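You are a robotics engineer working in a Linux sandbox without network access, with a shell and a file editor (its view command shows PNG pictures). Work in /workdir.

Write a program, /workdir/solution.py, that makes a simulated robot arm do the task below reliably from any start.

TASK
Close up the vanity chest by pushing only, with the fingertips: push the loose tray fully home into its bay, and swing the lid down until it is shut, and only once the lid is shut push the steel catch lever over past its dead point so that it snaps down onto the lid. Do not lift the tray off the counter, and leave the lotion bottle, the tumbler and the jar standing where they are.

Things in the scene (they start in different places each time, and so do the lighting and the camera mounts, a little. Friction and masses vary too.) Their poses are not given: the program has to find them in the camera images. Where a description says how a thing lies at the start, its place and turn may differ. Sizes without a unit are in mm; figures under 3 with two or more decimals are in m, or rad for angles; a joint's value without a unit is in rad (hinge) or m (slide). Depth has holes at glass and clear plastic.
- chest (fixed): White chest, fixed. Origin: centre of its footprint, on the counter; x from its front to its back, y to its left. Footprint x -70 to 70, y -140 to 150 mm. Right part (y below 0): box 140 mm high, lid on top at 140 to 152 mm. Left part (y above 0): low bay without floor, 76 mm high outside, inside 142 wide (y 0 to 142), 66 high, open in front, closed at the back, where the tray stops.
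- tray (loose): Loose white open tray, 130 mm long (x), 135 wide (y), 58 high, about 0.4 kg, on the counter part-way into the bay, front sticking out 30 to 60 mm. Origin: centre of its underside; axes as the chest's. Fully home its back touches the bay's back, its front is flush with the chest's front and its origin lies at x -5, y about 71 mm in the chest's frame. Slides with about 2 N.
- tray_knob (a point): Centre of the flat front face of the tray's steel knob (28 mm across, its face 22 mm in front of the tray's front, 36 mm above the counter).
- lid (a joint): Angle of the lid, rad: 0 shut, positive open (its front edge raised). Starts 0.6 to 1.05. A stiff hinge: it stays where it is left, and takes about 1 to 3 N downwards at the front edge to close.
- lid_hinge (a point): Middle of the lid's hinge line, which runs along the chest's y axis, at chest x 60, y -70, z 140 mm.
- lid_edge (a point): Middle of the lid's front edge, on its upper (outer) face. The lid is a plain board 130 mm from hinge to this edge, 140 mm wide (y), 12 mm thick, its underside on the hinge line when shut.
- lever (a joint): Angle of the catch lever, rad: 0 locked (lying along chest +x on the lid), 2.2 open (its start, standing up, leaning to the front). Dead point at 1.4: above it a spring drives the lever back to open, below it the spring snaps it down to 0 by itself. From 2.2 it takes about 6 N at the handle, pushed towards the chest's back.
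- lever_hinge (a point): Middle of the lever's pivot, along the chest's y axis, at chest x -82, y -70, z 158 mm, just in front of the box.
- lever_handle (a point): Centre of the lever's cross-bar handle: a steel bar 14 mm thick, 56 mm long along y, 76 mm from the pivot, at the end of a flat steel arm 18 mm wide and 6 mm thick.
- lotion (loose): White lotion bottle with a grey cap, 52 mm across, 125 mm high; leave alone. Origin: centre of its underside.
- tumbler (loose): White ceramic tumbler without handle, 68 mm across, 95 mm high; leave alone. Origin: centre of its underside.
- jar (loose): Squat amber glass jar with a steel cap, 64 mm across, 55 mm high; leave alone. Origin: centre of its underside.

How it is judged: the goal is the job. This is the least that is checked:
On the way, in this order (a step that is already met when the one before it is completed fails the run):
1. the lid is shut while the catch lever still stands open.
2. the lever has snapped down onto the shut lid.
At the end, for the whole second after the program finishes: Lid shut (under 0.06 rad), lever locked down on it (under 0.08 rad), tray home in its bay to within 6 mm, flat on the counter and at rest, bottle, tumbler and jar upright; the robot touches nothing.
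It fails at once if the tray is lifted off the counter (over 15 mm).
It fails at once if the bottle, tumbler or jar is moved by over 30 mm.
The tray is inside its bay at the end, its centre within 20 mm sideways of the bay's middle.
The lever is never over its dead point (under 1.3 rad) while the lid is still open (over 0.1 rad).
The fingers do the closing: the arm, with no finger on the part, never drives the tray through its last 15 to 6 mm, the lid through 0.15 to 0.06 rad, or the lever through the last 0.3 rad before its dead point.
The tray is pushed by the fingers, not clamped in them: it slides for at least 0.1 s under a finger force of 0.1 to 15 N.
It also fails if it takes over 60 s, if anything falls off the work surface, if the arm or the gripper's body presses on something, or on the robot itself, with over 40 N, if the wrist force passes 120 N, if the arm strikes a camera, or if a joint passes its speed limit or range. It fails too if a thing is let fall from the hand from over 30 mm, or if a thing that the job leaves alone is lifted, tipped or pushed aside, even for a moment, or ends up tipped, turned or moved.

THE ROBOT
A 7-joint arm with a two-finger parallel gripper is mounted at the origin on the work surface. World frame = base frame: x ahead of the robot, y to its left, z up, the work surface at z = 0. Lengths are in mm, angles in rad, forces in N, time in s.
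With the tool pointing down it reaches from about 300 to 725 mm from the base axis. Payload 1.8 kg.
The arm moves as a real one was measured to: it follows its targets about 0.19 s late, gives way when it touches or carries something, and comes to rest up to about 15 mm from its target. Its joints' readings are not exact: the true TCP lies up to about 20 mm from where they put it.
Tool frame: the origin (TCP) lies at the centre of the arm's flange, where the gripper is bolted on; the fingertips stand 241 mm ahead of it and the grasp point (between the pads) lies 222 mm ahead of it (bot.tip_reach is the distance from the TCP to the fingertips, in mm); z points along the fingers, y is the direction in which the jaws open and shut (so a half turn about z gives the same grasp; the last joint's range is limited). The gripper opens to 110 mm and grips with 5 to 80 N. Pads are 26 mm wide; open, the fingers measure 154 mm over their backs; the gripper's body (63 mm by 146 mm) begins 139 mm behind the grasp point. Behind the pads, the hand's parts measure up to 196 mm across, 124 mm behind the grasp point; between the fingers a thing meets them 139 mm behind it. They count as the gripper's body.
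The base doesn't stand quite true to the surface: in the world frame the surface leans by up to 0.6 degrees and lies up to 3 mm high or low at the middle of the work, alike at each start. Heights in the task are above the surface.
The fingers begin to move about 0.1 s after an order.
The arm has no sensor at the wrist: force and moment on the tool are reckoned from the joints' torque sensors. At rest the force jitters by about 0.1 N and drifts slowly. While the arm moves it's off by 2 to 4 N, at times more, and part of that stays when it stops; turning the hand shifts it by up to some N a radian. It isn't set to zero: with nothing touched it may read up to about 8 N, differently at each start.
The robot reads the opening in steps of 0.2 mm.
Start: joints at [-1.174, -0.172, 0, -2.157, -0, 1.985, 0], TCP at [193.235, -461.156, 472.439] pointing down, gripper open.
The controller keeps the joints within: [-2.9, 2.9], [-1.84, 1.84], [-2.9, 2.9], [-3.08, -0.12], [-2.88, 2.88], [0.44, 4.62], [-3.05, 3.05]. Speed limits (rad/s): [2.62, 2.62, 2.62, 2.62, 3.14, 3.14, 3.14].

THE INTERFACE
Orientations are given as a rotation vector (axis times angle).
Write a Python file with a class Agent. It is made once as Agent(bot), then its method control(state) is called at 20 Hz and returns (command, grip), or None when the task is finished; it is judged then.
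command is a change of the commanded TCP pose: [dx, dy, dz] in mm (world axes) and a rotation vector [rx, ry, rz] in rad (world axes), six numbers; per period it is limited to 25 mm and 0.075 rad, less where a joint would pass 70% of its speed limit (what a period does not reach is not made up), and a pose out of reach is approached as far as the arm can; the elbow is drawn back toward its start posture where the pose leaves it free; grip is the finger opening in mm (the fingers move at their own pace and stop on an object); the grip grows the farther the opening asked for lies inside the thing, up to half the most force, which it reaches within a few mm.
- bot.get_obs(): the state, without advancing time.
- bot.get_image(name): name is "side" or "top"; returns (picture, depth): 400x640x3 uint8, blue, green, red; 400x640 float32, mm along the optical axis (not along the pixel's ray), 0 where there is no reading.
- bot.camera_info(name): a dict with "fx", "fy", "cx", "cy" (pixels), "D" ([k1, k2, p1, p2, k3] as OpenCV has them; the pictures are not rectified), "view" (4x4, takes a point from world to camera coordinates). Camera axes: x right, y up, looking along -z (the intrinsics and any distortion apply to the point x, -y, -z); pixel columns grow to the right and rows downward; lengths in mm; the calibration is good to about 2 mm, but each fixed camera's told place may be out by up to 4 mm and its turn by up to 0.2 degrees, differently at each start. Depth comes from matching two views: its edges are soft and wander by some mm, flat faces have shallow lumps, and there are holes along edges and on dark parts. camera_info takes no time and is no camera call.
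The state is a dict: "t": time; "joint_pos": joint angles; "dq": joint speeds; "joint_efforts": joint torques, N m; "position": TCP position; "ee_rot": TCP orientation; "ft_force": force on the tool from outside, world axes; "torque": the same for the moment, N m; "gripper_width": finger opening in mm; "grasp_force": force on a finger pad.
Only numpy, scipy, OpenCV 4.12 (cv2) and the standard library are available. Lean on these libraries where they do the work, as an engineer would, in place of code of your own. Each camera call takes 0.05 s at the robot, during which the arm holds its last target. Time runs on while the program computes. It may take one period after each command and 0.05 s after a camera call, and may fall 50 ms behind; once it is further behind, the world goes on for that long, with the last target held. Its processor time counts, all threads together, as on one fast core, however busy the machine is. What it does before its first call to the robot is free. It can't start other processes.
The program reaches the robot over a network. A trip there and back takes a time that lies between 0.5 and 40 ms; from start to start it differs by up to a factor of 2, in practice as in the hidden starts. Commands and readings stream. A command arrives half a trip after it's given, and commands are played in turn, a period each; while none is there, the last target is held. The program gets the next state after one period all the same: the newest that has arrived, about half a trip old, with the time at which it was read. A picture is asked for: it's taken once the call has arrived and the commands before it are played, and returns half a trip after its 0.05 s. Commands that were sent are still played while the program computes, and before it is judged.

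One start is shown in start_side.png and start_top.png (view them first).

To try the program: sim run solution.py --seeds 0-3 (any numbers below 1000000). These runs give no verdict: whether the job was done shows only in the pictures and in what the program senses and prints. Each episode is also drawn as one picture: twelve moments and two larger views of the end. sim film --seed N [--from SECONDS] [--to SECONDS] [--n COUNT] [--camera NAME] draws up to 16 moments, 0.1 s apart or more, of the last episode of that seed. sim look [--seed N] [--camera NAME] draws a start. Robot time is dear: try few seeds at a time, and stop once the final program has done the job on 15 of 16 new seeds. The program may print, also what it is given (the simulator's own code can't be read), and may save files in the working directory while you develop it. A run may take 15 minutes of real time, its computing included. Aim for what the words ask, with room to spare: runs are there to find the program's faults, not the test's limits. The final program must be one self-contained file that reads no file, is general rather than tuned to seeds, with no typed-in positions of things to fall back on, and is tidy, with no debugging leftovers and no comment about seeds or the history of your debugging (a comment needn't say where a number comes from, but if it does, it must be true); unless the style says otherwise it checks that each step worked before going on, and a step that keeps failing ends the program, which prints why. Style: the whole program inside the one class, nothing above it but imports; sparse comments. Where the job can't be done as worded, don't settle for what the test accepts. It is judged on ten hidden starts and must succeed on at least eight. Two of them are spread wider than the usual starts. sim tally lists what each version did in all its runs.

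View /workdir/start_side.png

View /workdir/start_top.png

```bash
cd /workdir; ls -la; sim --help; nproc; python3 -c "import numpy, scipy, cv2; print(numpy.__version__, scipy.__version__, cv2.__version__)"; python3 -c "import matplotlib"
```

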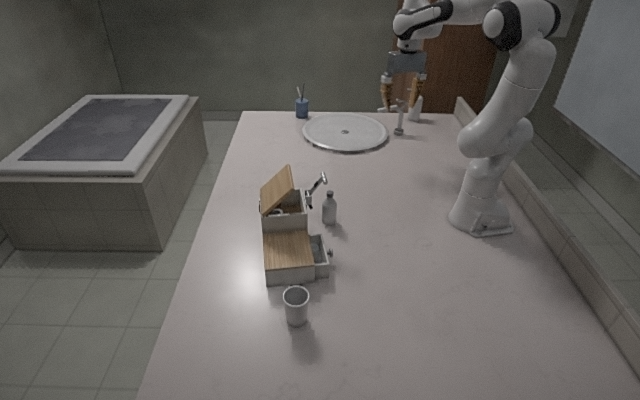

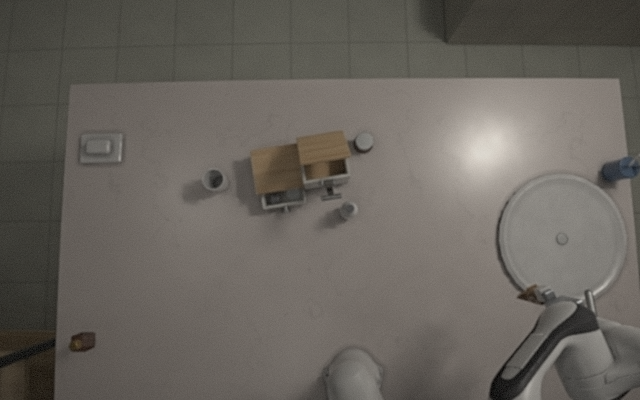

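```text
total 644
drwxr-xr-x  3 agent agent   4096 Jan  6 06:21 .
drwxr-xr-x 23 root  root    4096 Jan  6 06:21 ..
drwxr-xr-x  2 agent agent   4096 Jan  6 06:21 pics
-rw-r--r--  1 agent agent 323606 Jan  1  1970 start_side.png
-rw-r--r--  1 agent agent 317916 Jan  1  1970 start_top.png
usage: sim [-h] {run,look,film,tally} ...

positional arguments:
  {run,look,film,tally}

options:
  -h, --help            show this help message and exit
4
2.3.5 1.16.1 4.12.0
Traceback (most recent call last):
  File "<string>", line 1, in <module>
    import matplotlib
ModuleNotFoundError: No module named 'matplotlib'
```

```bash
cd /workdir; sim run --help; sim look --help; sim film --help; sim tally --help; ls pics
```

```text
usage: sim run [-h] [--seeds SEEDS] [--film] program

positional arguments:
  program

options:
  -h, --help     show this help message and exit
  --seeds SEEDS
  --film
usage: sim look [-h] [--seed SEED] [--camera CAMERA]

options:
  -h, --help       show this help message and exit
  --seed SEED
  --camera CAMERA
usage: sim film [-h] [--seed SEED] [--from START] [--to STOP] [--n N]
                [--camera CAMERA]

options:
  -h, --help       show this help message and exit
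  --seed SEED
  --from START
  --to STOP
  --n N
  --camera CAMERA
usage: sim tally [-h] [program]

positional arguments:
  program

options:
  -h, --help  show this help message and exit
```

```bash
cd /workdir; mkdir -p data; cat > cap.py <<'E'
import numpy as np, pickle, time, os
class Agent:
    def __init__(self, bot):
        self.bot=bot
    def control(self, s):
        d={'state':s,'tip':self.bot.tip_reach}
        for n in ('side','top'):
            d[n]=[self.bot.get_image(n) for _ in range(3)]
            d[n+'_info']=self.bot.camera_info(n)
        k=len(os.listdir('/workdir/data'))
        pickle.dump(d,open('/workdir/data/c%02d.pkl'%k,'wb'))
        print(k, s, [a for a in dir(self.bot) if not a.startswith('_')])
        if k==0: print(d['side_info'],d['top_info'])
        return None
E
time sim run cap.py --seeds 0-0; ls data pics
```

```text
seed 0: ran (1.8 s)
  peaks (forces smoothed over 0.04 s; joint_speed as a share of its limit): {'wrist_N': 0.09, 'joint_speed': 0.0}
  printed:
    0 {'t': 0.0, 'joint_pos': array([-1.17400131e+00, -1.72570614e-01,  1.45179859e-03, -2.15563441e+00,
           -1.26038699e-07,  1.98535630e+00,  1.99126566e-06]), 'dq': array([-0.00136824, -0.00139143, -0.00107289, -0.00142732,  0.00063499,
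            0.00170721,  0.00187423]), 'joint_efforts': array([ -2.50776202, -29.65018559,  -2.80034362,  28.25314757,
             0.17582218,   3.65553741,   0.1426895 ]), 'position': array([ 193.97839424, -460.99154848,  473.3983487 ]), 'ee_rot': array([ 2.61571946, -1.73733599,  0.0027814 ]), 'ft_force': array([ 2.8834291 ,  3.39328884, -5.54669382]), 'torque': array([ 0.52250037, -0.21836728,  0.13581077]), 'grasp_force': 0.0, 'gripper_width': 110.56} ['PlanningError', 'camera_info', 'get_image', 'get_obs', 'tip_reach']
    {'fx': 380.7405497816801, 'fy': 380.7405497816801, 'cx': 318.3859669121956, 'cy': 201.24137112885379, 'D': array([-0.04615672,  0.        ,  0.        ,  0.        ,  0.        ]), 'view': array([[-9.99918654e-01,  5.47580310e-03,  1.15195694e-02,
             5.44249086e+02],
           [ 6.02613044e-03, -5.93181522e-01,  8.05046190e-01,
            -7.91387024e+01],
           [ 1.12414701e-02,  8.05050121e-01,  5.93100272e-01,
            -1.32051561e+03],
           [ 0.00000000e+00,  0.00000000e+00,  0.00000000e+00,
             1.00000000e+00]])} {'fx': 408.50176533760816, 'fy': 408.50176533760816, 'cx': 318.338619103206, 'cy': 195.17974499441706, 'D': array([-0.04810276,  0.        ,  0.        ,  0.        ,  0.        ]), 'view': array([[-5.89867225e-03, -9.99958456e-01, -6.94925837e-03,
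             9.52908054e+01],
           [ 9.90988065e-01, -6.77545824e-03,  1.33778732e-01,
            -5.60299833e+02],
           [-1.33820258e-01, -6.09751521e-03,  9.90986861e-01,
            -1.22859622e+03],
           [ 0.00000000e+00,  0.00000000e+00,  0.00000000e+00,
             1.00000000e+00]])}
1 run
data:
c00.pkl

pics:

real	0m11.740s
user	0m0.067s
sys	0m0.016s
```

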